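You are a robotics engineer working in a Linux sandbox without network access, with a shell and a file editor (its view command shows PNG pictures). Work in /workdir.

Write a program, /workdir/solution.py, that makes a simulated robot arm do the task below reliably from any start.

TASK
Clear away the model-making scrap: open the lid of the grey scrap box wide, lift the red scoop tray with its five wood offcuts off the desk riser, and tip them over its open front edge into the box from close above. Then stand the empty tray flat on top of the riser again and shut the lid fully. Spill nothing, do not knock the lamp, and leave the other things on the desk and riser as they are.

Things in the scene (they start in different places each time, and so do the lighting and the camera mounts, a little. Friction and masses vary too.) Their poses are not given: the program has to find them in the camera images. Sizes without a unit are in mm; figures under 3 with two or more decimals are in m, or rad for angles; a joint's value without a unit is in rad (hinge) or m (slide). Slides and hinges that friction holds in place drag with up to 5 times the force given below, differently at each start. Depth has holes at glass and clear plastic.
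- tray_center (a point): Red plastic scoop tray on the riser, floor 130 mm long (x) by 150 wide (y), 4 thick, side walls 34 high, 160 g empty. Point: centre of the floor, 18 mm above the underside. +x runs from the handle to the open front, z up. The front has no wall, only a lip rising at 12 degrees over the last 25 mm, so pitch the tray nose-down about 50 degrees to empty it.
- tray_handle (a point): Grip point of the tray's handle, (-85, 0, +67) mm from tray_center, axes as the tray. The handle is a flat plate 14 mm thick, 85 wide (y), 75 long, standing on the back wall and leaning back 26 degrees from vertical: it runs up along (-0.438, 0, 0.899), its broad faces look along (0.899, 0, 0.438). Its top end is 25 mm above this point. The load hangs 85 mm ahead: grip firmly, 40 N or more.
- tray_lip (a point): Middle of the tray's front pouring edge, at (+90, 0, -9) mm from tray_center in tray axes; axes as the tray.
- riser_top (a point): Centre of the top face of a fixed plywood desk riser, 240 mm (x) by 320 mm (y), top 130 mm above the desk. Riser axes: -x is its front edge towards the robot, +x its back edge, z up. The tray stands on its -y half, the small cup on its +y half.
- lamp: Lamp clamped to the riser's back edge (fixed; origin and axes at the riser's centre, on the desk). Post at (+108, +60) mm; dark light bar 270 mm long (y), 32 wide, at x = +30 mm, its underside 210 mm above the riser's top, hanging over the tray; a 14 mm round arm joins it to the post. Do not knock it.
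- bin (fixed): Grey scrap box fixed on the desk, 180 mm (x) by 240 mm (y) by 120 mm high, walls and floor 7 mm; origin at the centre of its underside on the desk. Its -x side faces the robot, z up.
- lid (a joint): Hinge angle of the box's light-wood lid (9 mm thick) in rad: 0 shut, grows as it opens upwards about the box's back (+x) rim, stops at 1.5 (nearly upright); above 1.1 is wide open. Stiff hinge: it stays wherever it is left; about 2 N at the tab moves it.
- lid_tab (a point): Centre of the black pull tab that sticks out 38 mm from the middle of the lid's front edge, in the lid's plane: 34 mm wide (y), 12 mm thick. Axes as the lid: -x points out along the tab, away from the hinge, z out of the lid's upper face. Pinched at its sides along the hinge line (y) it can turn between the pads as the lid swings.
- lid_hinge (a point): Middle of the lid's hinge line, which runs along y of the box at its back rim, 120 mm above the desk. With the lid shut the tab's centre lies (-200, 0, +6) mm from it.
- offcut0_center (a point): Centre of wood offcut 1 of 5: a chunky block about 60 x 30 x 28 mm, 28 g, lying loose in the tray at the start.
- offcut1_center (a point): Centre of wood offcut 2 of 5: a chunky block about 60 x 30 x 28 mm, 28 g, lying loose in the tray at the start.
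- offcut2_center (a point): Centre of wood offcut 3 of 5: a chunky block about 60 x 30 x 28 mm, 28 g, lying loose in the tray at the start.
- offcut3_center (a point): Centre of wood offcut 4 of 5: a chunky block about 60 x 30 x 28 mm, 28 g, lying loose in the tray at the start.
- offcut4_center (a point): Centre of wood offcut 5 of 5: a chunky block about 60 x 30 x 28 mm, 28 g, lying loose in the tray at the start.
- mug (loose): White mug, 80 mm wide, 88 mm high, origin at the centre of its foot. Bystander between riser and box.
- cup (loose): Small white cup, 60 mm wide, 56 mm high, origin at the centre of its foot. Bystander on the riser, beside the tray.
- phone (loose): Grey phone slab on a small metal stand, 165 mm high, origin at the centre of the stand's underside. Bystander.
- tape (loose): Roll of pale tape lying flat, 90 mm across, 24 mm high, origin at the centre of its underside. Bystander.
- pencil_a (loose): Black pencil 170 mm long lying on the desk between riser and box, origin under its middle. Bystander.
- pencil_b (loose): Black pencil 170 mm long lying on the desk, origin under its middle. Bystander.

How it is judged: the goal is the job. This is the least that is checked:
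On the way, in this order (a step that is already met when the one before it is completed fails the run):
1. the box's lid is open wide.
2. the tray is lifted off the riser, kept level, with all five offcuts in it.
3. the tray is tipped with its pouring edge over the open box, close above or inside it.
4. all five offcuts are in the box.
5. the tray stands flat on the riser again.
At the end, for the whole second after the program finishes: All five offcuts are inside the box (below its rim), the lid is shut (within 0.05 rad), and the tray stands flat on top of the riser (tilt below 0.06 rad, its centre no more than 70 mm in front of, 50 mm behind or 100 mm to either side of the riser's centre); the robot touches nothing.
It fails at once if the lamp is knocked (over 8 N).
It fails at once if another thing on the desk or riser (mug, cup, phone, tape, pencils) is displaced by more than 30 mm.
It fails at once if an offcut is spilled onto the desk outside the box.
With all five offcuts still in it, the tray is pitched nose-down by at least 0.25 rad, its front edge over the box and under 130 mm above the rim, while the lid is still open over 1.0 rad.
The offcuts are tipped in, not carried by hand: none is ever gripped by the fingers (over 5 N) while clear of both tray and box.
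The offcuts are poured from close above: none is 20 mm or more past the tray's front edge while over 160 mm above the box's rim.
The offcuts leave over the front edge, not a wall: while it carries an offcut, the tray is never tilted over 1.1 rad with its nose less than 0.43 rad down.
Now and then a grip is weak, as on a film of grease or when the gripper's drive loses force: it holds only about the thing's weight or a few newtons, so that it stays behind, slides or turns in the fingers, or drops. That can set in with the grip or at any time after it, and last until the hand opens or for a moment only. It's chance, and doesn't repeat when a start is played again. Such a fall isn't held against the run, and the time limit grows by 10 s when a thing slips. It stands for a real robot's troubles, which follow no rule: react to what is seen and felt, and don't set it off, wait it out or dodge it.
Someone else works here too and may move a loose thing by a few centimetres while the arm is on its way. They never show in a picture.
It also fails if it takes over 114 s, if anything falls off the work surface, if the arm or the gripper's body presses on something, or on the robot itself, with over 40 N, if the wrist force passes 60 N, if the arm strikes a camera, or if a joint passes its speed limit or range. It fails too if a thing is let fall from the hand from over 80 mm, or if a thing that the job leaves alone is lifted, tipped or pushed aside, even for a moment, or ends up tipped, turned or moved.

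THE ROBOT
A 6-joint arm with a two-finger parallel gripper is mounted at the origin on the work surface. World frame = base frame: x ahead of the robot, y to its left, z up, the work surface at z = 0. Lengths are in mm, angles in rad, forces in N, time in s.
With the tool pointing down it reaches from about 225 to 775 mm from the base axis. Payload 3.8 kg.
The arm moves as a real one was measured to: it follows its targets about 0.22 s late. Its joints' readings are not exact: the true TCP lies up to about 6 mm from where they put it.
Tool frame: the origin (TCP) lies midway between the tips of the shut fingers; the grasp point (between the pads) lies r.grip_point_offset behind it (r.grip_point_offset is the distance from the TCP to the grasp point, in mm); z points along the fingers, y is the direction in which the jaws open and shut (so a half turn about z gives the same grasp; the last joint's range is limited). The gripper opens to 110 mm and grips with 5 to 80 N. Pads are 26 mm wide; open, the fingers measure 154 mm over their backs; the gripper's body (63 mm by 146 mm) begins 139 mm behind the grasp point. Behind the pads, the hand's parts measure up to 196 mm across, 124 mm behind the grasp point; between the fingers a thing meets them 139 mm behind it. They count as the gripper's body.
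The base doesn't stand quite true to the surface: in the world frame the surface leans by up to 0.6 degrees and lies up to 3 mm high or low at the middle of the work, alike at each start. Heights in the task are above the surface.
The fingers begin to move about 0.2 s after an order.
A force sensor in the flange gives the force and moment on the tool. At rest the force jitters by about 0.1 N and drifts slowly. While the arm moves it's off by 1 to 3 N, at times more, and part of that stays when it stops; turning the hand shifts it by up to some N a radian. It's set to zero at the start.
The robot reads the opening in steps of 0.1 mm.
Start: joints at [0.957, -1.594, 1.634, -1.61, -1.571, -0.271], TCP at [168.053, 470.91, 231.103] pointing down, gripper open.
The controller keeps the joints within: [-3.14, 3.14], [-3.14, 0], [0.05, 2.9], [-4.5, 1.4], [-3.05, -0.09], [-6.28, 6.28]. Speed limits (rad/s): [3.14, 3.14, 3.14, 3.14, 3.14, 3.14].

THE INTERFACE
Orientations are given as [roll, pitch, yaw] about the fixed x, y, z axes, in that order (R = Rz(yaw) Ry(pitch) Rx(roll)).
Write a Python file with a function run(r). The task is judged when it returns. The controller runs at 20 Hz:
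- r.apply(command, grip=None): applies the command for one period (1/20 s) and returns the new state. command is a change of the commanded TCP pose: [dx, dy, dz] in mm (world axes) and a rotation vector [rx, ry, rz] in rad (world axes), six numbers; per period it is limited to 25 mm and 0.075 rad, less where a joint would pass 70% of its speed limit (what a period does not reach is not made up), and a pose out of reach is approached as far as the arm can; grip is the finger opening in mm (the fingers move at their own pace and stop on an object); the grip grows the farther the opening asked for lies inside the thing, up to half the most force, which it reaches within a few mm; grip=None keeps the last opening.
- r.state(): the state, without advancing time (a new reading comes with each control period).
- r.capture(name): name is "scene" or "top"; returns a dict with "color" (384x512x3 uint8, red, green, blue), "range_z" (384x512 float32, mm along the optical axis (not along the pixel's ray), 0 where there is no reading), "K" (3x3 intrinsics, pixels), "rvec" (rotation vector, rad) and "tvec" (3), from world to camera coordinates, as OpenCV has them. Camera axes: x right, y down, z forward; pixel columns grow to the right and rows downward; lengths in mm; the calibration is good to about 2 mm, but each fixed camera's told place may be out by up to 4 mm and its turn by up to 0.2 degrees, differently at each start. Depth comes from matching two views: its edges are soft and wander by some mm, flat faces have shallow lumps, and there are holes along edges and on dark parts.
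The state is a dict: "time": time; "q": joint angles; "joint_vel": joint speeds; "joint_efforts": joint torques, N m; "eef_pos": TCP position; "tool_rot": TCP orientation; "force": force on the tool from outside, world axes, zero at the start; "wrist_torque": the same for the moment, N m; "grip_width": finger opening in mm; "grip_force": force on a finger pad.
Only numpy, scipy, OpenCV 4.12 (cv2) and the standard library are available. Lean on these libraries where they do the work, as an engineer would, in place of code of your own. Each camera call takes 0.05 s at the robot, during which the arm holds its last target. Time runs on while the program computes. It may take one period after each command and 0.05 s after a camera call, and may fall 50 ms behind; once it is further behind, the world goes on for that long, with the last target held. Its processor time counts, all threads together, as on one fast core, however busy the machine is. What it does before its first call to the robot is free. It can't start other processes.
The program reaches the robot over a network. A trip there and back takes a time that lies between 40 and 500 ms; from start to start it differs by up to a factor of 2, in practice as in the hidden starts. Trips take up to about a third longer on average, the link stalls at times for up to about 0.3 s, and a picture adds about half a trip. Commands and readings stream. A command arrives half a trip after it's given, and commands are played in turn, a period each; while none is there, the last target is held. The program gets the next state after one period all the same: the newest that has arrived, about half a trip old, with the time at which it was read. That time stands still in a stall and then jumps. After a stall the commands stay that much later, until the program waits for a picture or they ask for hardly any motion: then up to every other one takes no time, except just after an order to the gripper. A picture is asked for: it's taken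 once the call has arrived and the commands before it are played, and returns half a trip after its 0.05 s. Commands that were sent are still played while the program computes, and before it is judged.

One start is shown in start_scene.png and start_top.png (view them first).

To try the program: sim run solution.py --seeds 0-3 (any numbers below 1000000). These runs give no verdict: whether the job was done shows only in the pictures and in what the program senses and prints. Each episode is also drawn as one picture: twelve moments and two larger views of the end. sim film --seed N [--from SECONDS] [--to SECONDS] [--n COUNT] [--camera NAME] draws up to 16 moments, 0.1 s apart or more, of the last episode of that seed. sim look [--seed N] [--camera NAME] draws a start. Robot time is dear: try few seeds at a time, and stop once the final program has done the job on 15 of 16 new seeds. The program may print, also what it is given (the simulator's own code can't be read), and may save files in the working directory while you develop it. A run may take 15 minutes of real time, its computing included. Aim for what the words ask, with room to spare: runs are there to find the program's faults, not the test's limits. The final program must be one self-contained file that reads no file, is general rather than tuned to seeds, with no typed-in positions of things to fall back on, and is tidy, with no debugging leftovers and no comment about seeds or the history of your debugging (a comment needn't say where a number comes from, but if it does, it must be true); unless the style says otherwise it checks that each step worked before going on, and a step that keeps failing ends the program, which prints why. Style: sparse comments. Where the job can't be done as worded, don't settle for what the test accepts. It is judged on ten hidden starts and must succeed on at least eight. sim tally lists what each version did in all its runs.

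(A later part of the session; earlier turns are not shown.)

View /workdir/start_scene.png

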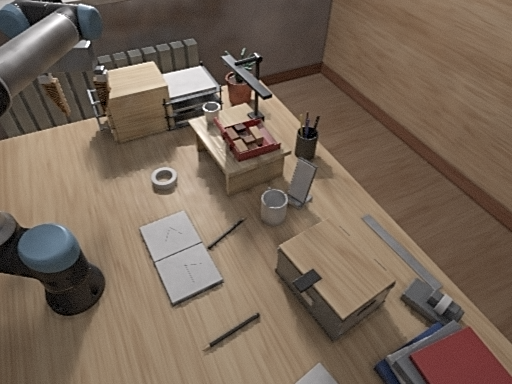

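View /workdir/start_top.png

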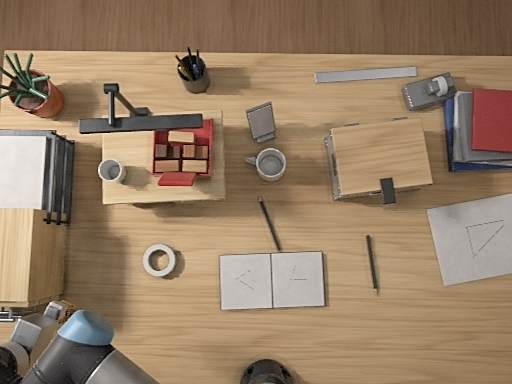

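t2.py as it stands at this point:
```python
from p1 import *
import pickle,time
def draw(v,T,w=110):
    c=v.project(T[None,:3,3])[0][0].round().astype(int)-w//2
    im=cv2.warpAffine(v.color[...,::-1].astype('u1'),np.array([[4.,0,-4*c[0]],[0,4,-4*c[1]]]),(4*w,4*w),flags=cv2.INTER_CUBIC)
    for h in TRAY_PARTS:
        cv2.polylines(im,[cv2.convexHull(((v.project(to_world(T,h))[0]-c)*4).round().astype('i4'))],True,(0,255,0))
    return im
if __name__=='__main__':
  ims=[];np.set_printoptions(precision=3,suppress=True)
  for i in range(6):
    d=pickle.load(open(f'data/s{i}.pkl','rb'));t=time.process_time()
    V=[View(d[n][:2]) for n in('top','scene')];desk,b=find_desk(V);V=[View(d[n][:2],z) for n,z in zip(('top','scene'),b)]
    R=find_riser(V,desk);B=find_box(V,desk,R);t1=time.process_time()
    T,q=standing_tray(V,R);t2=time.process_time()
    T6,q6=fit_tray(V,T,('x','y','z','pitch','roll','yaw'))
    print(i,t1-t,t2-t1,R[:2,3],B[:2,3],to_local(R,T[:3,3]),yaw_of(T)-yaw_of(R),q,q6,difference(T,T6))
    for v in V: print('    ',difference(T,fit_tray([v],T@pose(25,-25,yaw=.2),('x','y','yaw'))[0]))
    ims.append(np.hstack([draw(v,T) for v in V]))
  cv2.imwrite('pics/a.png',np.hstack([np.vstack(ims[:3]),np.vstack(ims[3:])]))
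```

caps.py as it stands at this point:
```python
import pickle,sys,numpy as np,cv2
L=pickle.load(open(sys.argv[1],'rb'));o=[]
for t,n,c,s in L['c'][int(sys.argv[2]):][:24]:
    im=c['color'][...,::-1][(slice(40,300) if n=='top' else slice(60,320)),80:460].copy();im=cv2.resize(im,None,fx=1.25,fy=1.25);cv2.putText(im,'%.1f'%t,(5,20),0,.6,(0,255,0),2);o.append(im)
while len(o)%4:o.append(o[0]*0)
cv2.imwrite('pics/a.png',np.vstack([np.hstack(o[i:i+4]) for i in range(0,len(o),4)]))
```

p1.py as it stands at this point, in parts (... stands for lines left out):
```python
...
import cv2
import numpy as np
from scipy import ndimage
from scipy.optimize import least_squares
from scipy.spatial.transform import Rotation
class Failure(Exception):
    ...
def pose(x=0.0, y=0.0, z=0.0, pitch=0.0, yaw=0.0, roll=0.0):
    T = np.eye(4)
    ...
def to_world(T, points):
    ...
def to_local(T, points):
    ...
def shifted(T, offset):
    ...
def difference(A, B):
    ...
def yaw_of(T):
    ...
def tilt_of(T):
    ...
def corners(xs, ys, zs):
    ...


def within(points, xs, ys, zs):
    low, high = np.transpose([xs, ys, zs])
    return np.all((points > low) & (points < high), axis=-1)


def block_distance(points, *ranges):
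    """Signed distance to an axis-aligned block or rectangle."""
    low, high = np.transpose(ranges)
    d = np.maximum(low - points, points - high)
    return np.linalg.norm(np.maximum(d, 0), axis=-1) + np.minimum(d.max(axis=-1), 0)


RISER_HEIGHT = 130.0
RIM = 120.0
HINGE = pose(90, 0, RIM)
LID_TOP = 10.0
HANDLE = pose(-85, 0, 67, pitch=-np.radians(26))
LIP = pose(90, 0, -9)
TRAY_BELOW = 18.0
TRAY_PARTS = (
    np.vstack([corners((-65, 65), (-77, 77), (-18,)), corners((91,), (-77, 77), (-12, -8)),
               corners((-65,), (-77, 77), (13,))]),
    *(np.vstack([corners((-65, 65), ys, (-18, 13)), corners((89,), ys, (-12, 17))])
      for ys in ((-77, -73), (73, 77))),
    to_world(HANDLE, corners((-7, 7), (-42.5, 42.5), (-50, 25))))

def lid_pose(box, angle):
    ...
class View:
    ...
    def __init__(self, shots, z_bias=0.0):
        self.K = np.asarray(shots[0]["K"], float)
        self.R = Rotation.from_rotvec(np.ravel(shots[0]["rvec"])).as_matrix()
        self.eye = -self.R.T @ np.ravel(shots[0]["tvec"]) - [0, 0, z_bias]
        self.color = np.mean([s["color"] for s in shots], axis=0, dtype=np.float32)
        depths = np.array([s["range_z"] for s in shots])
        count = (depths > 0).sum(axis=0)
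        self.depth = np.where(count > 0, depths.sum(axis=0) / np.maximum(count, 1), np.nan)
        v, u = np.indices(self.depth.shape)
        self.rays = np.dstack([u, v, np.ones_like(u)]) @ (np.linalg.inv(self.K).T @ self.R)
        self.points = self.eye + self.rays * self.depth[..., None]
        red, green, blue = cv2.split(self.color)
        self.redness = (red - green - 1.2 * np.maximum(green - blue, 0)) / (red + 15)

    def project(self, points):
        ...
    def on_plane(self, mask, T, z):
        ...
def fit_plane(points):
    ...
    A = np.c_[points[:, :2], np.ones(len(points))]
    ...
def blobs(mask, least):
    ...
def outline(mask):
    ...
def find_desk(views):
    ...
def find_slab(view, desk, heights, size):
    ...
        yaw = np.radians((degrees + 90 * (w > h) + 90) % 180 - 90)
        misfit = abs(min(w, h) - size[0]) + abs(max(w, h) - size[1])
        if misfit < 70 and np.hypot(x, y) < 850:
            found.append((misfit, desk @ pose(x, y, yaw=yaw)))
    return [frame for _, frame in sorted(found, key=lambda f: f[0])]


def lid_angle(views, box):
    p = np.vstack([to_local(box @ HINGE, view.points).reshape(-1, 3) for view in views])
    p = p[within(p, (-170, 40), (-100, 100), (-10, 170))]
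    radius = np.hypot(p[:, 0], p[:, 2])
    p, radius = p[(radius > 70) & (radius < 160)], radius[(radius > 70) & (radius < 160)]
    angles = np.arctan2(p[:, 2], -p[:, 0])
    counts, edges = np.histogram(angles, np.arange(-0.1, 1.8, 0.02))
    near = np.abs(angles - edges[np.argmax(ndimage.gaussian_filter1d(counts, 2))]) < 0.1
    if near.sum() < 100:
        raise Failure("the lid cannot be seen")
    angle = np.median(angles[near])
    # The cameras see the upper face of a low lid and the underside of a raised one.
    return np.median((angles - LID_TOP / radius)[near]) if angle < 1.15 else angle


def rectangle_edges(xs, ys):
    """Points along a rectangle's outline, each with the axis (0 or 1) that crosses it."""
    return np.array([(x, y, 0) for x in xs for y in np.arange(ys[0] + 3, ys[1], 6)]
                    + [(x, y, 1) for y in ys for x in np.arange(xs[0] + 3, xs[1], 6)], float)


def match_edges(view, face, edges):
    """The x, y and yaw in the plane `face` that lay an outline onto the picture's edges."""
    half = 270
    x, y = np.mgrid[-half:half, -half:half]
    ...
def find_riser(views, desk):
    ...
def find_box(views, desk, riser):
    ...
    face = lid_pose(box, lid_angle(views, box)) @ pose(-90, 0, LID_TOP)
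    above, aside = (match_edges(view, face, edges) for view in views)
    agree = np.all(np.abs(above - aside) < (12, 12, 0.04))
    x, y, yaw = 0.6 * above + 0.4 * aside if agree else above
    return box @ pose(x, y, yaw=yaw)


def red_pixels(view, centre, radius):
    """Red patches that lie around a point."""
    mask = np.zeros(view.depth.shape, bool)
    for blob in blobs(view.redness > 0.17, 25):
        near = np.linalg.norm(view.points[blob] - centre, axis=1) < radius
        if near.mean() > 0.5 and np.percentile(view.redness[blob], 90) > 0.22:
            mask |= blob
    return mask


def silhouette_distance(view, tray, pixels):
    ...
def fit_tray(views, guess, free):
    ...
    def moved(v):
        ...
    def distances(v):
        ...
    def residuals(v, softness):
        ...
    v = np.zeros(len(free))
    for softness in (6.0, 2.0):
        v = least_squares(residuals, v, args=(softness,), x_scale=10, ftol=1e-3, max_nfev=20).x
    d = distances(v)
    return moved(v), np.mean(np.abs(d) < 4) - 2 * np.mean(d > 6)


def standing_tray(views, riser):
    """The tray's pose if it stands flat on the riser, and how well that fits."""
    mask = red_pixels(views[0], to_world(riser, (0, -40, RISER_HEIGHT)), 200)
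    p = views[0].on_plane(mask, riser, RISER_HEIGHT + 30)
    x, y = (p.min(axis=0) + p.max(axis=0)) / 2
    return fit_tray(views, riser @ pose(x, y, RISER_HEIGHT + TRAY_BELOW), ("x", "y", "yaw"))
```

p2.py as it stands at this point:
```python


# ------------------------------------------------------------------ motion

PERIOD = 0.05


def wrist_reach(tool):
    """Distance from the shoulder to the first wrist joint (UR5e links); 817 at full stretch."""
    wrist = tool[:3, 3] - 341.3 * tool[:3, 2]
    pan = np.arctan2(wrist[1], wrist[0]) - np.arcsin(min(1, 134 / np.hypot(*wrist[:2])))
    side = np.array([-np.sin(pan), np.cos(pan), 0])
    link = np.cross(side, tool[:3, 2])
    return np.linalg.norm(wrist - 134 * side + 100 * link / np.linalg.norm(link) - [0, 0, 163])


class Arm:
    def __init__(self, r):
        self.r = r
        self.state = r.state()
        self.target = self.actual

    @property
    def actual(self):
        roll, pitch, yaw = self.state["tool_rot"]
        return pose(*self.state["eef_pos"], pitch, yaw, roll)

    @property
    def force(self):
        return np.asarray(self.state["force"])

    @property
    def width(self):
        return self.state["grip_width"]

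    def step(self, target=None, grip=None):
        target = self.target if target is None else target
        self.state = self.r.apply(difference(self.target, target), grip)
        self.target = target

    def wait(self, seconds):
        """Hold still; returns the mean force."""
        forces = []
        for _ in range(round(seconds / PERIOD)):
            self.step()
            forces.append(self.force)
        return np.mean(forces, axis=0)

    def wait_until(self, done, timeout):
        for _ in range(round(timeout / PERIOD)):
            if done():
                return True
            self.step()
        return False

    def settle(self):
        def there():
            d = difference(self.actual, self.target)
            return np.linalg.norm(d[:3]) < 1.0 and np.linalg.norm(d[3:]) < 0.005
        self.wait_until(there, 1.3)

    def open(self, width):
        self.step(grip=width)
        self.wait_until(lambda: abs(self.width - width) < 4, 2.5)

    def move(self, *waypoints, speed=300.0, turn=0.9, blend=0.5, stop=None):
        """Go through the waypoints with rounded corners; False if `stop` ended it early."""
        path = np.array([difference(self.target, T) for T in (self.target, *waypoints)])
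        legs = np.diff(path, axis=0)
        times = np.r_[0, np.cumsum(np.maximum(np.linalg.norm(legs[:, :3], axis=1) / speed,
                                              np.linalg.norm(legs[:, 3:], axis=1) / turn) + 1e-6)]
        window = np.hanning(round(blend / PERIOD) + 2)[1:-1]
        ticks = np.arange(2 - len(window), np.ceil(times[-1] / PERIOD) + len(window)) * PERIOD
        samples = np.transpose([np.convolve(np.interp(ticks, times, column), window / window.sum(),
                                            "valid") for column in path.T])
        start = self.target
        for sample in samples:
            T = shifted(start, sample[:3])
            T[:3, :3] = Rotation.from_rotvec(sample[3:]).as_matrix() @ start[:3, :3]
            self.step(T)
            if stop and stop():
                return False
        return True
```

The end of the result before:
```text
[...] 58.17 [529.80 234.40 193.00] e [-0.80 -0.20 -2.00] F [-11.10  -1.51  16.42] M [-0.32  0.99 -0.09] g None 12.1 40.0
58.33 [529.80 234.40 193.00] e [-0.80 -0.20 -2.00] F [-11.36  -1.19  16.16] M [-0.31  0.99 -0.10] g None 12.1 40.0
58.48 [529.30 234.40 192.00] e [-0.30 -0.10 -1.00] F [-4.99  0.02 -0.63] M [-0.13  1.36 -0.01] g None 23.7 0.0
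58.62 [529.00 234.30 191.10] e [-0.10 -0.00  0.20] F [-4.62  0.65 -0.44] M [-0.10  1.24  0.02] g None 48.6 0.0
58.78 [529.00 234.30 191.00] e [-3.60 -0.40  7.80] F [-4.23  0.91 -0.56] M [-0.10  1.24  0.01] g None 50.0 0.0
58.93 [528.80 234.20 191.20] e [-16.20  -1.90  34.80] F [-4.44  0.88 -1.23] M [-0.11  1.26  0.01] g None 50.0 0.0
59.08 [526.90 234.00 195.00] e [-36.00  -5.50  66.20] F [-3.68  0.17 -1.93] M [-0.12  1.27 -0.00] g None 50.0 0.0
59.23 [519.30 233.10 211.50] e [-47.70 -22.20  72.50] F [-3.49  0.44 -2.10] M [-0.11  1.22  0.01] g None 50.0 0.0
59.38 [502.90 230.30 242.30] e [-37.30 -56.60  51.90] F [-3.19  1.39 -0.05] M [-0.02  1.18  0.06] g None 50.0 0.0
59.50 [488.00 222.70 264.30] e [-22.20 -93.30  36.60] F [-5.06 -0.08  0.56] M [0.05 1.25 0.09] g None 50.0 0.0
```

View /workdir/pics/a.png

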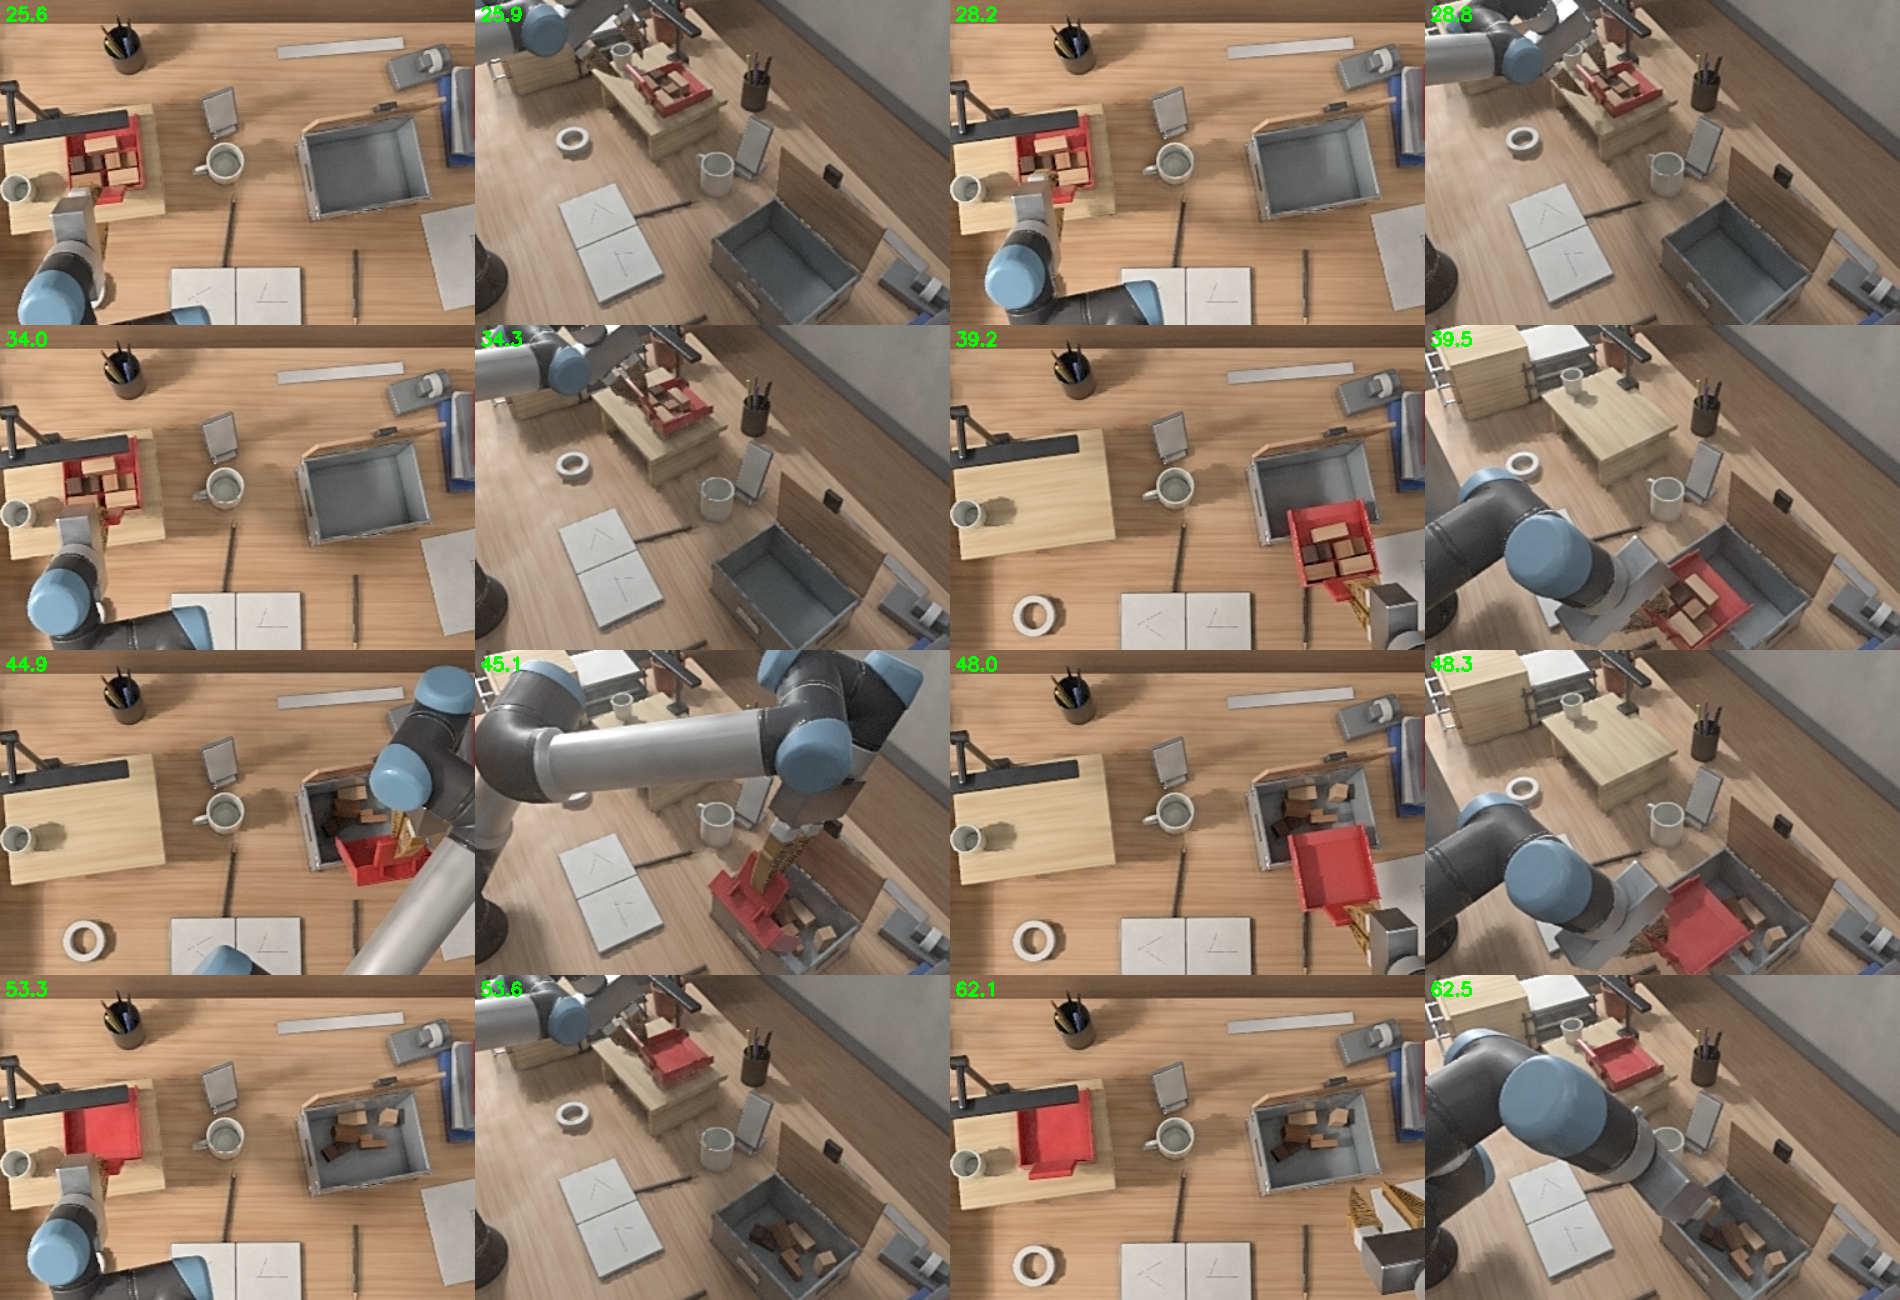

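```bash
cd /workdir; cat > t4.py <<'E'
exec(open('p1.py').read()+open('p2.py').read()+open('p3.py').read())
import pickle
from t2 import draw
L=pickle.load(open('data/r-7.4.pkl','rb'));C=L['c']
desk,b=find_desk([View([C[0][2],C[1][2]]),View([C[2][2],C[3][2]])])
ims=[]
for k in (8,10,12,14,16,18):
    V=[View([C[k+j][2]],b[j]) for j in (0,1)];s=C[k][3];r,p,y=s['tool_rot']
    T=pose(*s['eef_pos'],p,y,r)@np.linalg.inv(GRASP@pose(z=24.9))
    if k==18:T=standing_tray(V,find_riser(V,desk))[0]
    for v in V:
        o=outline(red_pixels(v,T[:3,3],150));v.color[o[:,1],o[:,0]]=(0,120,255)
    ims.append(np.hstack([draw(v,T) for v in V]))
cv2.imwrite('pics/a.png',np.hstack([np.vstack(ims[:3]),np.vstack(ims[3:])]))
E
python3 t4.py
```

View /workdir/pics/a.png

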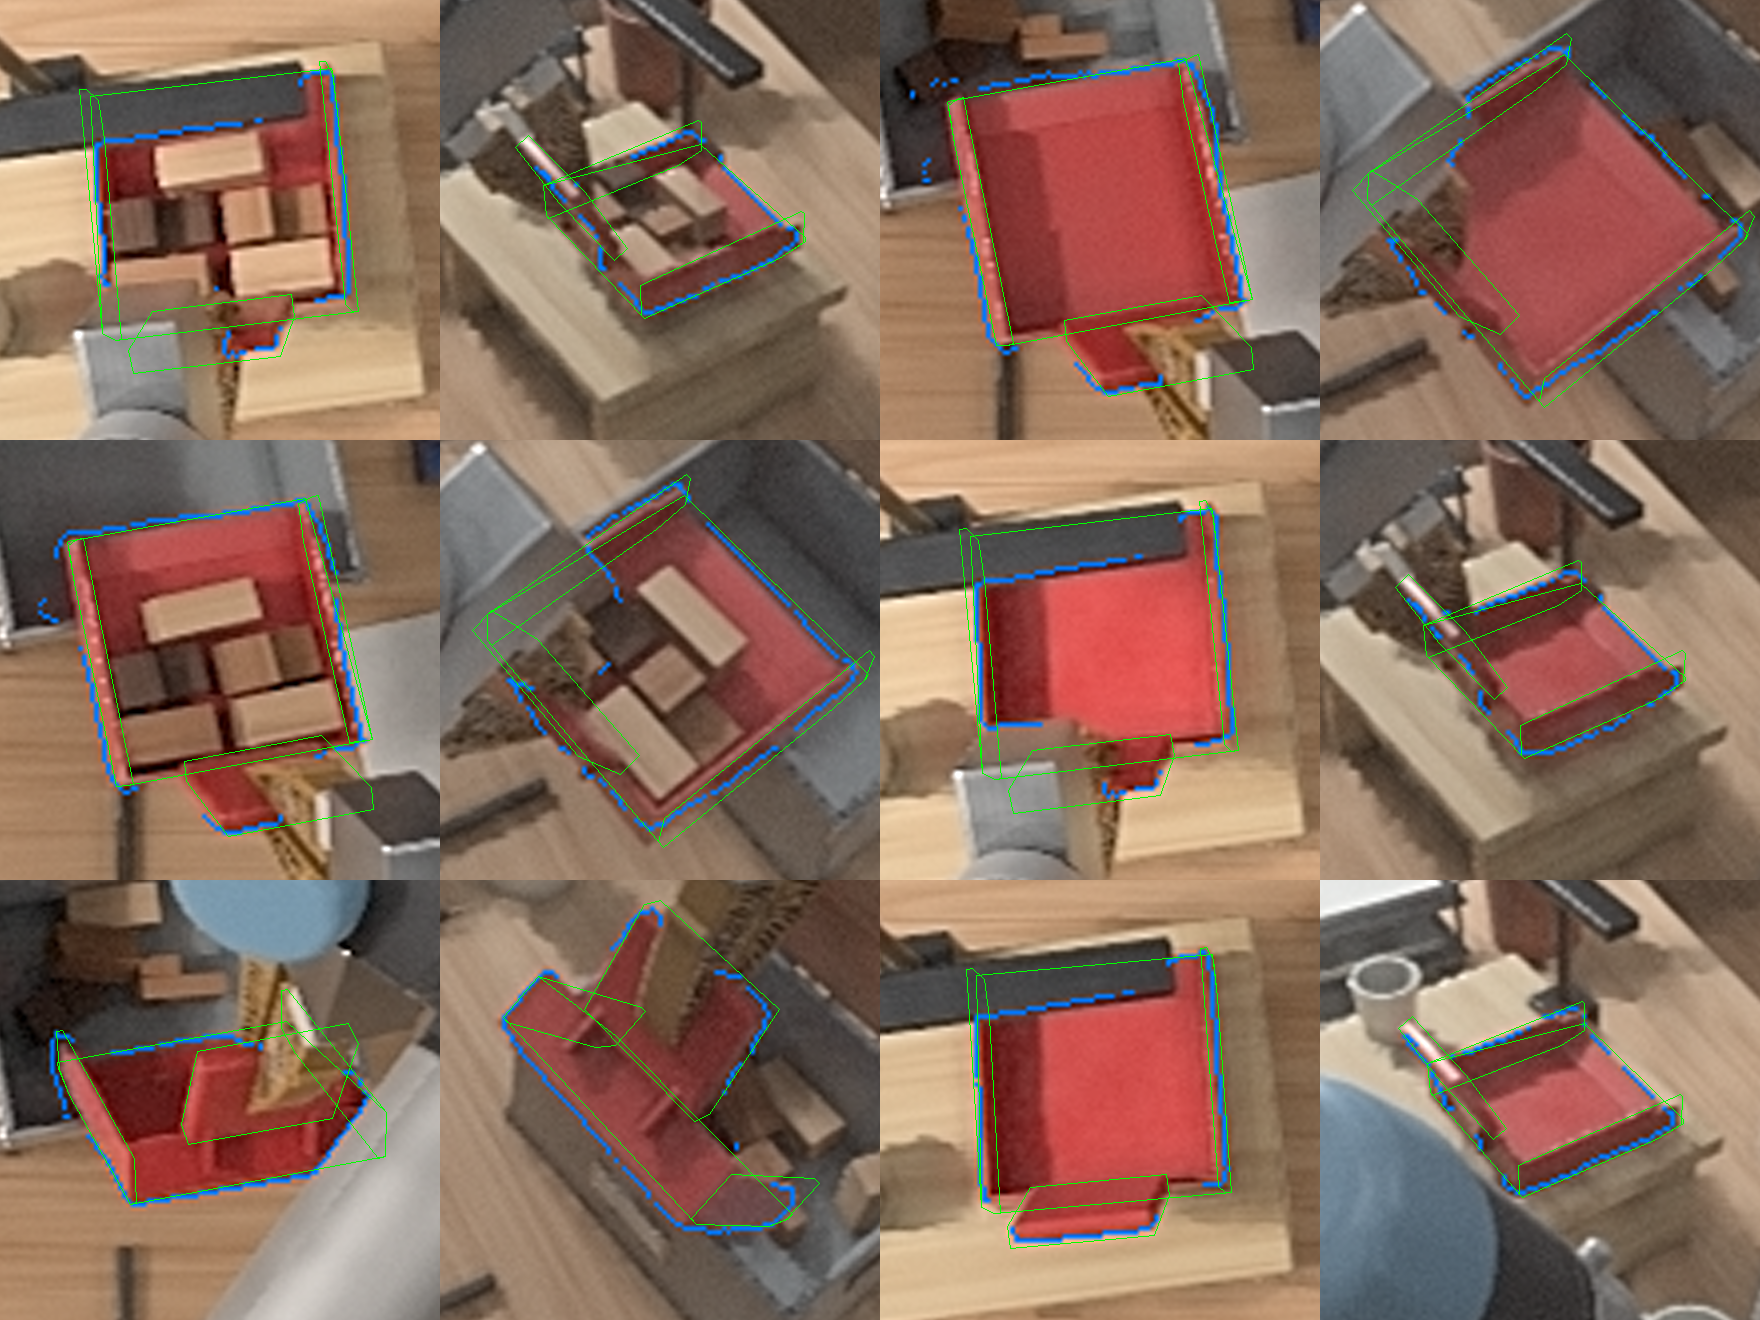

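```bash
cd /workdir; python3 - <<'E'
s=open('p1.py').read()
s=s.replace('''        self.redness = (red - green - 1.2 * np.maximum(green - blue, 0)) / (red + 15)
''','''        chroma = red - green - 1.2 * np.maximum(green - blue, 0)
        self.redness = chroma / (red + 15)
        # Colour bleeds over edges, so a pixel must also be about half as red as its surroundings.
        self.red = (self.redness > 0.14) & (chroma > 0.42 * cv2.dilate(chroma, np.ones((7, 7))))
''')
s=s.replace("blobs(view.redness > 0.17, 25)","blobs(view.red, 25)")
s=s.replace('''      for ys in ((-77, -73), (73, 77))),
''','''      for ys in ((-77, -73), (73, 77))),
    corners((-76, -65), (-30, 30), (-5, 22)),
''')
a=s.index('def lid_angle');b=s.index('def rectangle_edges')
s=s[:a]+'''def lid_angle(views, box):
    """The hinge angle about which most of the points in the lid's swing gather."""
    angles = []
    for view in views:
        p = to_local(box @ HINGE, view.points).reshape(-1, 3)
        radius = np.hypot(p[:, 0], p[:, 2])
        keep = (radius > 70) & (radius < 160) & (np.abs(p[:, 1]) < 100)
        angle = np.arctan2(p[keep, 2], -p[keep, 0])
        eye = to_local(box @ HINGE, view.eye)
        sees_top = angle < np.arctan2(eye[2], -eye[0])
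        angles.append(angle - sees_top * LID_TOP / radius[keep])
    angles = np.concatenate(angles)
    counts, edges = np.histogram(angles, np.arange(-0.15, 1.7, 0.02))
    near = np.abs(angles - edges[np.argmax(ndimage.gaussian_filter1d(counts, 2))]) < 0.1
    if near.sum() < 100:
        raise Failure("the lid cannot be seen")
    return np.median(angles[near])


'''+s[b:]
a=s.index('def standing_tray')
s=s[:a]+'''def find_tray(views, riser, desk, ignore=False):
    """The tray's pose: standing on the riser or the desk if that fits, or else tilted."""
    top = views[0]
    height = to_local(desk, top.points)[..., 2]
    mask = top.red & (top.redness > 0.25) & (height > -10) & np.logical_not(ignore)
    groups = blobs(cv2.dilate(mask.astype(np.uint8), np.ones((9, 9))), 600)
    if not groups:
        raise Failure("the tray cannot be seen")
    p = to_local(riser, top.points[groups[0] & mask])
    x, y, z = np.percentile(p, (2, 98), axis=0).mean(axis=0)

    def best(guesses, free):
        return max((fit_tray(views, riser @ T, free) for T in guesses), key=lambda fit: fit[1])

    level = (RISER_HEIGHT if z > RISER_HEIGHT else 0) + TRAY_BELOW
    for yaws in ((0,), (-1.0, -0.4, 0, 0.4, 1.0)):
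        flat, flat_match = best([pose(x, y, level, yaw=yaw) for yaw in yaws], PLANAR)
        free, free_match = fit_tray(views, flat, SPATIAL)
        if flat_match > 0.5 and tilt_of(free) < 0.12:
            return flat
    tilted, match = best([pose(x, y, z - 20, pitch, yaw) for pitch in (-0.6, 0, 0.5, 1.0)
                          for yaw in (-0.4, 0.4)], SPATIAL)
    if match < 0.5:
        raise Failure("the tray lies in a way that cannot be made out")
    return tilted


def covered_floor(views, tray):
    """Area in mm2 of the largest patch of the tray's floor that no camera sees as bare red."""
    x, y = np.mgrid[-52:84:2, -64:65:2]
    floor = to_world(tray, np.c_[x.ravel(), y.ravel(), np.full(x.size, -14)])
    bare = np.zeros(x.size, bool)
    for view in views:
        redness = ndimage.map_coordinates(view.redness, view.project(floor)[0].T[::-1], order=1)
        bare |= redness > max(0.17, 0.55 * np.percentile(redness, 70))
    patches = blobs(ndimage.binary_opening(~bare.reshape(x.shape), np.ones((6, 6))), 1)
    return 4.0 * patches[0].sum() if patches else 0.0
'''
s=s.replace('def red_pixels','PLANAR = ("x", "y", "yaw")\nSPATIAL = ("x", "y", "z", "roll", "pitch", "yaw")\n\n\ndef red_pixels')
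a=s.index('def block_distance');b=s.index('RISER_HEIGHT =');s=s[:a]+s[b:]
open('p1.py','w').write(s)

s=open('p2.py').read()
s=s.replace("blend=0.5, stop=None):","blend=0.5, stop=None, yielding=None):")
s=s.replace('''False if `stop` ended it early."""''','''False if `stop` ended it early.

        `yielding` gives, each period, a shift to add to the rest of the path.
        """''')
s=s.replace('''        for sample in samples:
''','''        for sample in samples:
            if yielding:
                start = shifted(start, yielding())
''')
s=s.replace('''            return np.linalg.norm(d[:3]) < 1.0 and np.linalg.norm(d[3:]) < 0.005''','''            still = np.abs(self.state["joint_vel"]).max() < 0.015
            return still and np.linalg.norm(d[:3]) < 3.0 and np.linalg.norm(d[3:]) < 0.01''')
open('p2.py','w').write(s)
E
cat > p3.py <<'E'


# ----------------------------------------------------------------- the job

CAMERAS = ("top", "scene")
ATTEMPTS = 4
DOWN = pose(pitch=np.pi)
LID_WIDE = 1.42
TAB_PIVOT = (-208, 0, 6)
TAB_OPENING = 64.0
HANDLE_OPENING = 76.0
HOVER = pose(z=-80)
CARRY_HEIGHT = RISER_HEIGHT + TRAY_BELOW + 95
MOST_REACH = 808.0


class Slip(Exception):
    """The tray has moved in the fingers or left them."""


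class Job:
    def __init__(self, r):
        self.r = r
        self.arm = Arm(r)
        shots = [[r.capture(name) for _ in range(2)] for name in CAMERAS]
        self.desk, self.z_bias = find_desk([View(s) for s in shots])
        views = [View(s, bias) for s, bias in zip(shots, self.z_bias)]
        self.riser = find_riser(views, self.desk)
        self.box = find_box(views, self.desk, self.riser)
        self.lid = lid_angle(views, self.box)
        tray = red_pixels(views[0], to_world(self.riser, (0, 0, RISER_HEIGHT)), 200)
        self.other_red = ndimage.binary_dilation(views[0].red & ~ndimage.binary_dilation(
            tray, iterations=20), iterations=3)
        self.tray = find_tray(views, self.riser, self.desk, self.other_red)
        self.views = views
        self.grasp = HANDLE @ DOWN @ pose(z=r.grip_point_offset + 8, yaw=-np.pi / 2)
        self.tab_offset = np.zeros(3)
        self.emptied = False

    def say(self, text):
        print(f"{self.arm.state['time']:5.1f} s  {text}")

    def look(self):
        self.views = [View([self.r.capture(name)], bias)
                      for name, bias in zip(CAMERAS, self.z_bias)]
        self.arm.step()
        return self.views

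    def travel(self, goal):
        """Take the empty hand to the goal, on long ways by a lane in front of riser and box."""
        here = self.arm.target
        d = difference(here, goal)
        if np.linalg.norm(d[:3]) < 200:
            self.arm.move(goal)
            return
        lane = min(self.riser[0, 3], self.box[0, 3]) - 130
        vias = []
        for share in (0.25, 0.8):
            via = shifted(here, share * d[:3])
            via[:3, :3] = Rotation.from_rotvec(share * d[3:]).as_matrix() @ here[:3, :3]
            via[0, 3], via[2, 3] = min(via[0, 3] + 100, lane), max(via[2, 3], 310)
            vias.append(via)
        self.arm.move(*vias, goal, speed=380)

    # ---- lid

    def tab_grasp(self, angle):
        """The hand keeps one slant through the whole swing while the tab turns between the pads."""
        pivot = to_local(self.box, to_world(lid_pose(self.box, angle), TAB_PIVOT))
        return shifted(self.box @ pose(*pivot, pitch=-0.6) @ DOWN @ pose(z=13), self.tab_offset)

    def pinch_tab(self):
        """Close slowly on the tab, giving way sideways; returns the force felt before."""
        arm, across = self.arm, self.box[:3, 1]
        grasp = self.tab_grasp(self.lid)
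        arm.step(grip=TAB_OPENING)
        self.travel(grasp @ pose(z=-60))
        arm.move(grasp, speed=90, blend=0.3)
        arm.settle()
        free = arm.wait(0.2)
        for width in np.r_[np.arange(50, 31, -0.45), np.full(14, 31.0)]:
            side = (arm.actual[:3, 3] - grasp[:3, 3] + 0.03 * (arm.force - free)) @ across
            arm.step(shifted(grasp, side * across), width)
        self.tab_offset += side * across
        self.say(f"pinch side {side:.1f} w {arm.width} {arm.state['grip_force']:.0f} f {arm.force-free}")#DEV
        return free

    def swing_lid(self, goal):
        arm = self.arm
        free = self.pinch_tab()
        hinge = self.box @ HINGE

        def trouble():
            return arm.state["grip_force"] < 1 or np.linalg.norm(arm.force - free) > 35

        def yielding():
            x, _, z = to_local(hinge, arm.actual[:3, 3])
            along = hinge[:3, :3] @ (z, 0, -x) / np.hypot(x, z)
            force = arm.force - free
            return 0.005 * (force - along * (force @ along))

        end = max(goal, min(self.lid, 0.07))
        arc = [self.tab_grasp(angle) for angle in np.linspace(self.lid, end, 25)]
        if not trouble() and arm.move(*arc, speed=90, stop=trouble, yielding=yielding):
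            arm.settle()
            if goal == 0:
                arm.move(shifted(arm.target, (0, 0, -30)), speed=6, blend=0.1, yielding=yielding,
                         stop=lambda: trouble() or arm.force[2] - free[2] > 15)
                self.say(f"shut at {difference(self.tab_grasp(0),arm.actual)} f {arm.force-free}")#DEV
                arm.step(shifted(arm.target, (0, 0, 2.5)))
        else:
            self.say("the tab slipped or caught")
            arm.settle()
        arm.open(TAB_OPENING)
        clear = arm.target @ pose(z=-55)
        arm.move(clear, shifted(clear, self.box[:3, :3] @ (-70, 0, 10)), speed=220, blend=0.4)

    def set_lid(self, goal, tolerance):
        for _ in range(ATTEMPTS):
            self.swing_lid(goal)
            self.lid = lid_angle(self.look(), self.box)
            self.say(f"the lid is at {self.lid:.3f} rad")
            if abs(max(self.lid, 0) - goal) < tolerance:
                return
        raise Failure(f"the lid stays at {self.lid:.2f} rad instead of {goal:.2f}")

    # ---- tray

    @property
    def held(self):
        return self.arm.target @ np.linalg.inv(self.grasp)

    def locate_tray(self):
        """Look for the tray again; True if it is still where it was."""
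        before = self.tray
        self.tray = find_tray(self.look(), self.riser, self.desk, self.other_red)
        d = difference(before @ HANDLE, self.tray @ HANDLE)
        self.say(f"tray {d}")#DEV
        return np.linalg.norm(d[:3]) < 8 and np.linalg.norm(d[3:]) < 0.08

    def grip_handle(self):
        arm = self.arm
        arm.step(grip=HANDLE_OPENING)
        for _ in range(ATTEMPTS):
            self.travel(self.tray @ self.grasp @ HOVER)
            if not self.locate_tray():
                continue
            arm.move(self.tray @ self.grasp, speed=110, blend=0.4)
            if self.locate_tray():
                for width in np.arange(36, -1, -1.5):
                    arm.step(grip=width)
                arm.wait_until(lambda: arm.state["grip_force"] > 35, 1.0)
                arm.wait(0.15)
                self.firm_width = arm.width
                if 9 < arm.width < 18 and arm.state["grip_force"] > 30:
                    return
                self.say("the grip on the handle is not firm")
                arm.open(HANDLE_OPENING)
            arm.move(arm.target @ HOVER, speed=150)
        raise Failure("the tray's handle could not be gripped")

    def slipping(self):
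        return abs(self.arm.width - self.firm_width) > 1.0 or self.arm.state["grip_force"] < 25

    def carry(self, *trays, **how):
        if not self.arm.move(*[T @ self.grasp for T in trays], stop=self.slipping, **how):
            raise Slip("the grip gave way")

    def check_hold(self):
        """See that the tray is where the hand should hold it; returns its pose as seen."""
        self.arm.settle()
        seen, match = fit_tray(self.look(), self.held, SPATIAL)
        d = difference(self.held, seen)
        self.say(f"hold {d} {match:.2f} cover {covered_floor(self.views,seen)} M {self.arm.state['wrist_torque']} w {self.arm.width}")#DEV
        if (self.slipping() or match < 0.3
                or np.linalg.norm(d[:3]) > 16 or np.linalg.norm(d[3:]) > 0.16):
            raise Slip("the tray has moved in the fingers")
        return seen

    def lift(self):
        self.carry(shifted(self.held, (0, 0, 35)), speed=70)
        self.check_hold()

    def carry_over(self, goal):
        """Carry the tray level, above the cup and clear of the lamp, to the goal."""
        def above(T):
            x = min(T[0, 3], self.riser[0, 3] - 50)
            return pose(x, T[1, 3], CARRY_HEIGHT, yaw=yaw_of(T))

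        self.carry(shifted(self.held, (0, 0, max(0, CARRY_HEIGHT - 40 - self.held[2, 3]))),
                   above(self.held), above(goal), goal, speed=260, blend=0.7)

    def pour_pose(self, pitch):
        """The lip sinks into the box as the tray tips, its underside just clear of the front rim."""
        x = np.interp(pitch, (0, 0.6, 0.95), (-30, -35, -45))
        z = np.interp(pitch, (0, 0.3, 0.6, 0.8, 0.95), (35, 18, 3, -6, -10))
        return self.box @ pose(x, 0, RIM + z, pitch) @ np.linalg.inv(LIP)

    def pour(self):
        self.carry_over(self.pour_pose(0))
        self.check_hold()
        for attempt, steepest in enumerate((0.95, 1.1, 1.15)):
            path = [self.pour_pose(pitch) for pitch in np.arange(0, steepest, 0.01)]
            path = [T for T in path if wrist_reach(T @ self.grasp) < MOST_REACH]
            self.say(f"steepest {len(path)}")#DEV
            self.carry(*path, turn=0.32)
            if attempt:
                shake = [path[-1] @ pose(x=-12), path[-1]] * 4
                self.carry(*shake, speed=70, blend=0.1)
            self.arm.wait(0.6)
            self.carry(*path[::-1], turn=0.7)
            seen = self.check_hold()
            if covered_floor(self.views, seen) < 400:
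                self.emptied = True
                self.say("the tray is empty")
                return
        raise Failure("an offcut will not leave the tray")

    def free_spot(self):
        """Where the tray can stand on the riser, clear of the cup."""
        p = to_local(self.riser, self.views[0].points)
        cup = within(p, (-120, 75), (-20, 160), (RISER_HEIGHT + 25, RISER_HEIGHT + 70))
        cup = ndimage.binary_opening(cup & (np.ptp(self.views[0].color, axis=2) < 40))
        y = np.clip(p[cup][:, 1].min(initial=160) - 100, -80, -52)
        return self.riser @ pose(-5, y, RISER_HEIGHT + TRAY_BELOW)

    def set_down(self, gap):
        """Lower the tray until it is felt to stand, about `gap` further down."""
        arm = self.arm
        if gap > 9:
            arm.move(shifted(arm.target, (0, 0, 9 - gap)), speed=60, blend=0.3)
        arm.settle()
        force, torque = arm.wait(0.15), np.array(arm.state["wrist_torque"])

        def landed():
            return (arm.force[2] - force[2] > 4 or arm.width < 6
                    or np.linalg.norm(arm.state["wrist_torque"] - torque) > 0.17)

        arm.move(shifted(arm.target, (0, 0, -25)), speed=7, blend=0.1, stop=landed)
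        self.say(f"landed {to_local(self.riser,(arm.actual@np.linalg.inv(self.grasp))[:3,3])}")#DEV
        arm.step(shifted(arm.target, (0, 0, arm.actual[2, 3] - arm.target[2, 3] - 1)))

    def let_go(self):
        self.arm.open(50)
        self.arm.move(self.arm.target @ HOVER, speed=150, blend=0.4)

    def put_back(self):
        spot = self.free_spot()
        self.carry_over(shifted(spot, (0, 0, 35)))
        seen = self.check_hold()
        self.set_down((seen[2, 3] + self.held[2, 3]) / 2 - spot[2, 3])
        self.let_go()

    def stands_on_riser(self):
        x, y, z = to_local(self.riser, self.tray[:3, 3])
        return (-55 < x < 38 and abs(y) < 90 and abs(z - RISER_HEIGHT - TRAY_BELOW) < 8
                and tilt_of(self.tray) < 0.05)

    def recover(self):
        """After a slip, get the tray standing somewhere and the hand clear of it."""
        arm = self.arm
        arm.settle()
        if arm.width > 6:
            seen, _ = fit_tray(self.look(), self.held, SPATIAL)
            sag = self.held[2, 3] - TRAY_BELOW - to_world(seen, TRAY_PARTS[0])[:, 2].min()
            spot = self.free_spot()
            if np.linalg.norm(self.held[:2, 3] - spot[:2, 3]) > 45:
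                high = pose(self.held[0,3]-30, self.held[1,3], CARRY_HEIGHT, yaw=yaw_of(self.held))
                arm.move(high @ self.grasp, shifted(spot, (-50, 0, 95)) @ self.grasp, shifted(spot, (0, 0, 60)) @ self.grasp, speed=220, blend=.8)
                arm.settle()
                seen, _ = fit_tray(self.look(), self.held, SPATIAL)
            self.set_down(to_local(self.riser, to_world(seen, TRAY_PARTS[0]))[:, 2].min() - RISER_HEIGHT)
        self.let_go()

    def empty_tray(self):
        for _ in range(ATTEMPTS):
            self.grip_handle()
            try:
                self.lift()
                if not self.emptied:
                    self.pour()
                self.put_back()
            except Slip as slip:
                self.say(str(slip))
                self.recover()
            self.locate_tray()
            if self.emptied and self.stands_on_riser():
                self.say("the tray stands on the riser")
                return
        raise Failure("the tray keeps slipping or will not stand on the riser")


def run(r):
    cv2.setNumThreads(1)
    try:
        job = Job(r)
        job.set_lid(LID_WIDE, 0.14)
        job.empty_tray()
        job.set_lid(0, 0.035)
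        job.say("done")
    except Failure as failure:
        print(f"Stopped: {failure}.")
E
cat p1.py p2.py p3.py wrap.py > dev.py; time sim run dev.py --seeds 1-4
```

```text
seed 1: ran (62.58 s, 0.4 s of it while the program computed)
  peaks (forces smoothed over 0.04 s; joint_speed as a share of its limit): {'wrist_N': 32.8, 'joint_speed': 0.66}
  printed:
      8.3 s  pinch side -0.1 w 31.784 32 f [ 0.415 -0.615  0.363]
     14.7 s  the lid is at 1.429 rad
     17.8 s  tray [-0.01  -0.109  0.     0.    -0.     0.001]
     19.6 s  tray [-0.086  0.09   0.    -0.     0.    -0.001]
     23.0 s  hold [-5.316 -1.165 -5.52   0.014 -0.001 -0.016] 0.55 cover 1708.0 M [-0.192  1.742 -0.012] w 12.193
     28.0 s  hold [-0.447 -2.706 -1.889  0.119 -0.012 -0.022] 0.86 cover 1996.0 M [ 0.08   1.766 -0.03 ] w 12.193
     28.0 s  steepest 95
     35.1 s  hold [ 0.737 -1.447 -5.151  0.103 -0.02  -0.031] 0.82 cover 0.0 M [ 0.05   1.479 -0.028] w 12.056
     35.1 s  the tray is empty
     40.1 s  hold [-8.84  -1.131 -1.145  0.137 -0.032  0.008] 0.49 cover 0.0 M [-0.222  1.448 -0.02 ] w 12.056
     42.5 s  landed [ -5.1   -51.917 152.348]
     44.7 s  tray [-4.816  1.829  0.018  0.    -0.     0.029]
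     44.7 s  the tray stands on the riser
     51.8 s  pinch side 2.9 w 31.647000000000002 30 f [-2.309  0.728  0.011]
     58.9 s  shut at [ 0.555 -2.839  0.828  0.    -0.003 -0.   ] f [-14.293  -4.857  17.208]
     61.1 s  the lid is at -0.011 rad
     61.1 s  done
    data/r13.3.pkl
seed 2: ran (65.68 s, 0.55 s of it while the program computed)
  peaks (forces smoothed over 0.04 s; joint_speed as a share of its limit): {'wrist_N': 31.3, 'joint_speed': 0.38}
  printed:
      9.1 s  pinch side 1.2 w 31.647000000000002 30 f [ 4.606 -1.182 -3.244]
     15.6 s  the lid is at 1.419 rad
     18.7 s  tray [ 0.327  0.926 -0.002 -0.    -0.    -0.009]
     20.7 s  tray [-0.178 -0.513  0.001  0.     0.     0.005]
     24.4 s  hold [ 3.954 -1.284 -5.527 -0.005 -0.078 -0.027] 0.80 cover 2656.0 M [ 0.298  1.744 -0.013] w 12.193
     28.9 s  hold [ 0.128 -0.747  0.273  0.023 -0.071 -0.001] 0.76 cover 3276.0 M [ 0.303  1.726 -0.009] w 12.193
     28.9 s  steepest 95
     36.1 s  hold [ 0.571 -1.49   0.05   0.039 -0.071 -0.016] 0.75 cover 0.0 M [ 0.253  1.439 -0.008] w 12.056
     36.1 s  the tray is empty
     40.5 s  hold [ 3.288 -0.928 -9.631  0.169 -0.076 -0.018] 0.58 cover 1544.0 M [ 0.207  1.463 -0.006] w 12.056
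     40.5 s  the tray has moved in the fingers
     45.0 s  landed [ -5.22  -52.054 161.123]
     47.4 s  tray [-13.608   3.881   0.031   0.      0.      0.013]
     47.4 s  the tray stands on the riser
     54.5 s  pinch side 0.2 w 31.784 31 f [-0.313  0.482  0.024]
     61.8 s  shut at [-0.593 -0.138  0.012 -0.002 -0.002  0.   ] f [-13.059   5.921  16.239]
     64.2 s  the lid is at -0.005 rad
     64.2 s  done
    data/r-20.5.pkl
seed 3: ran (63.88 s, 0.47 s of it while the program computed)
  peaks (forces smoothed over 0.04 s; joint_speed as a share of its limit): {'wrist_N': 31.34, 'joint_speed': 0.39}
  printed:
      9.0 s  pinch side -0.3 w 31.647000000000002 29 f [-0.681 -0.323 -0.255]
     15.1 s  the lid is at 1.433 rad
     17.9 s  tray [ 0.052  0.094 -0.001 -0.    -0.    -0.002]
     19.7 s  tray [-0.237 -0.183  0.002  0.     0.     0.004]
     23.3 s  hold [-1.254 -3.865 -1.995  0.012 -0.023 -0.029] 0.86 cover 2656.0 M [ 0.247  1.693 -0.011] w 12.604
     27.9 s  hold [-2.338 -0.723  3.499 -0.036  0.014 -0.042] 0.96 cover 1648.0 M [-0.305  1.686 -0.017] w 12.193
     27.9 s  steepest 95
     35.0 s  hold [-1.838 -0.865  2.832 -0.014 -0.029 -0.04 ] 0.88 cover 0.0 M [-0.248  1.379  0.001] w 12.056
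     35.0 s  the tray is empty
     39.5 s  hold [ 4.134 -8.542 -9.065  0.186 -0.084 -0.067] 0.58 cover 192.0 M [ 0.169  1.403 -0.011] w 12.056
     39.5 s  the tray has moved in the fingers
     44.0 s  landed [ -5.201 -52.088 160.285]
     46.3 s  tray [-17.372  -2.405   0.072  -0.     -0.     -0.042]
     46.3 s  the tray stands on the riser
     53.1 s  pinch side 1.5 w 31.372999999999998 18 f [ 0.134  1.344 -0.547]
     60.0 s  shut at [ 2.229 -1.165  0.5   -0.002 -0.002 -0.   ] f [-9.845  2.542 16.006]
     62.4 s  the lid is at -0.005 rad
     62.4 s  done
    data/r5.7.pkl
seed 4: ran (68.11 s, 0.48 s of it while the program computed)
  peaks (forces smoothed over 0.04 s; joint_speed as a share of its limit): {'wrist_N': 30.39, 'joint_speed': 0.38}
  printed:
      9.5 s  pinch side 2.6 w 31.647000000000002 27 f [ 3.863  3.884 -2.984]
     15.9 s  the lid is at 1.416 rad
     19.1 s  tray [-0.307  0.236  0.001  0.     0.     0.001]
     21.2 s  tray [ 0.112  0.543 -0.002 -0.    -0.    -0.005]
     25.1 s  hold [-2.858 -0.555 -5.708  0.008 -0.033 -0.04 ] 0.79 cover 5400.0 M [ 0.236  1.773 -0.006] w 12.193
     29.9 s  hold [-5.155  3.619 -0.777  0.013 -0.003 -0.017] 0.98 cover 6444.0 M [ 0.207  1.759 -0.003] w 12.193
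     29.9 s  steepest 95
     37.3 s  hold [-4.492  2.798 -1.199  0.011 -0.012 -0.023] 0.98 cover 0.0 M [ 0.151  1.453 -0.015] w 12.056
     37.3 s  the tray is empty
     42.0 s  hold [ -0.087  -0.597 -12.888   0.147  -0.059  -0.037] 0.59 cover 0.0 M [ 0.176  1.489 -0.013] w 12.056
     42.0 s  the tray has moved in the fingers
     46.7 s  landed [ -5.296 -52.092 160.596]
     49.3 s  tray [-12.576  -2.342   0.093  -0.     -0.     -0.003]
     49.3 s  the tray stands on the riser
     56.3 s  pinch side 0.5 w 31.647000000000002 27 f [-0.082  1.677 -0.159]
     64.0 s  shut at [ 0.059 -0.531 -2.426 -0.001 -0.001  0.   ] f [-13.181   6.047  15.91 ]
     66.5 s  the lid is at -0.008 rad
     66.5 s  done
    data/r2.7.pkl
seed 1 drawn, picture: /workdir/pics/film_11_1.png
seed 2 drawn, picture: /workdir/pics/film_11_2.png
seed 3 drawn, picture: /workdir/pics/film_11_3.png
seed 4 drawn, picture: /workdir/pics/film_11_4.png
4 run

real	1m22.675s
user	0m0.038s
sys	0m0.006s
```

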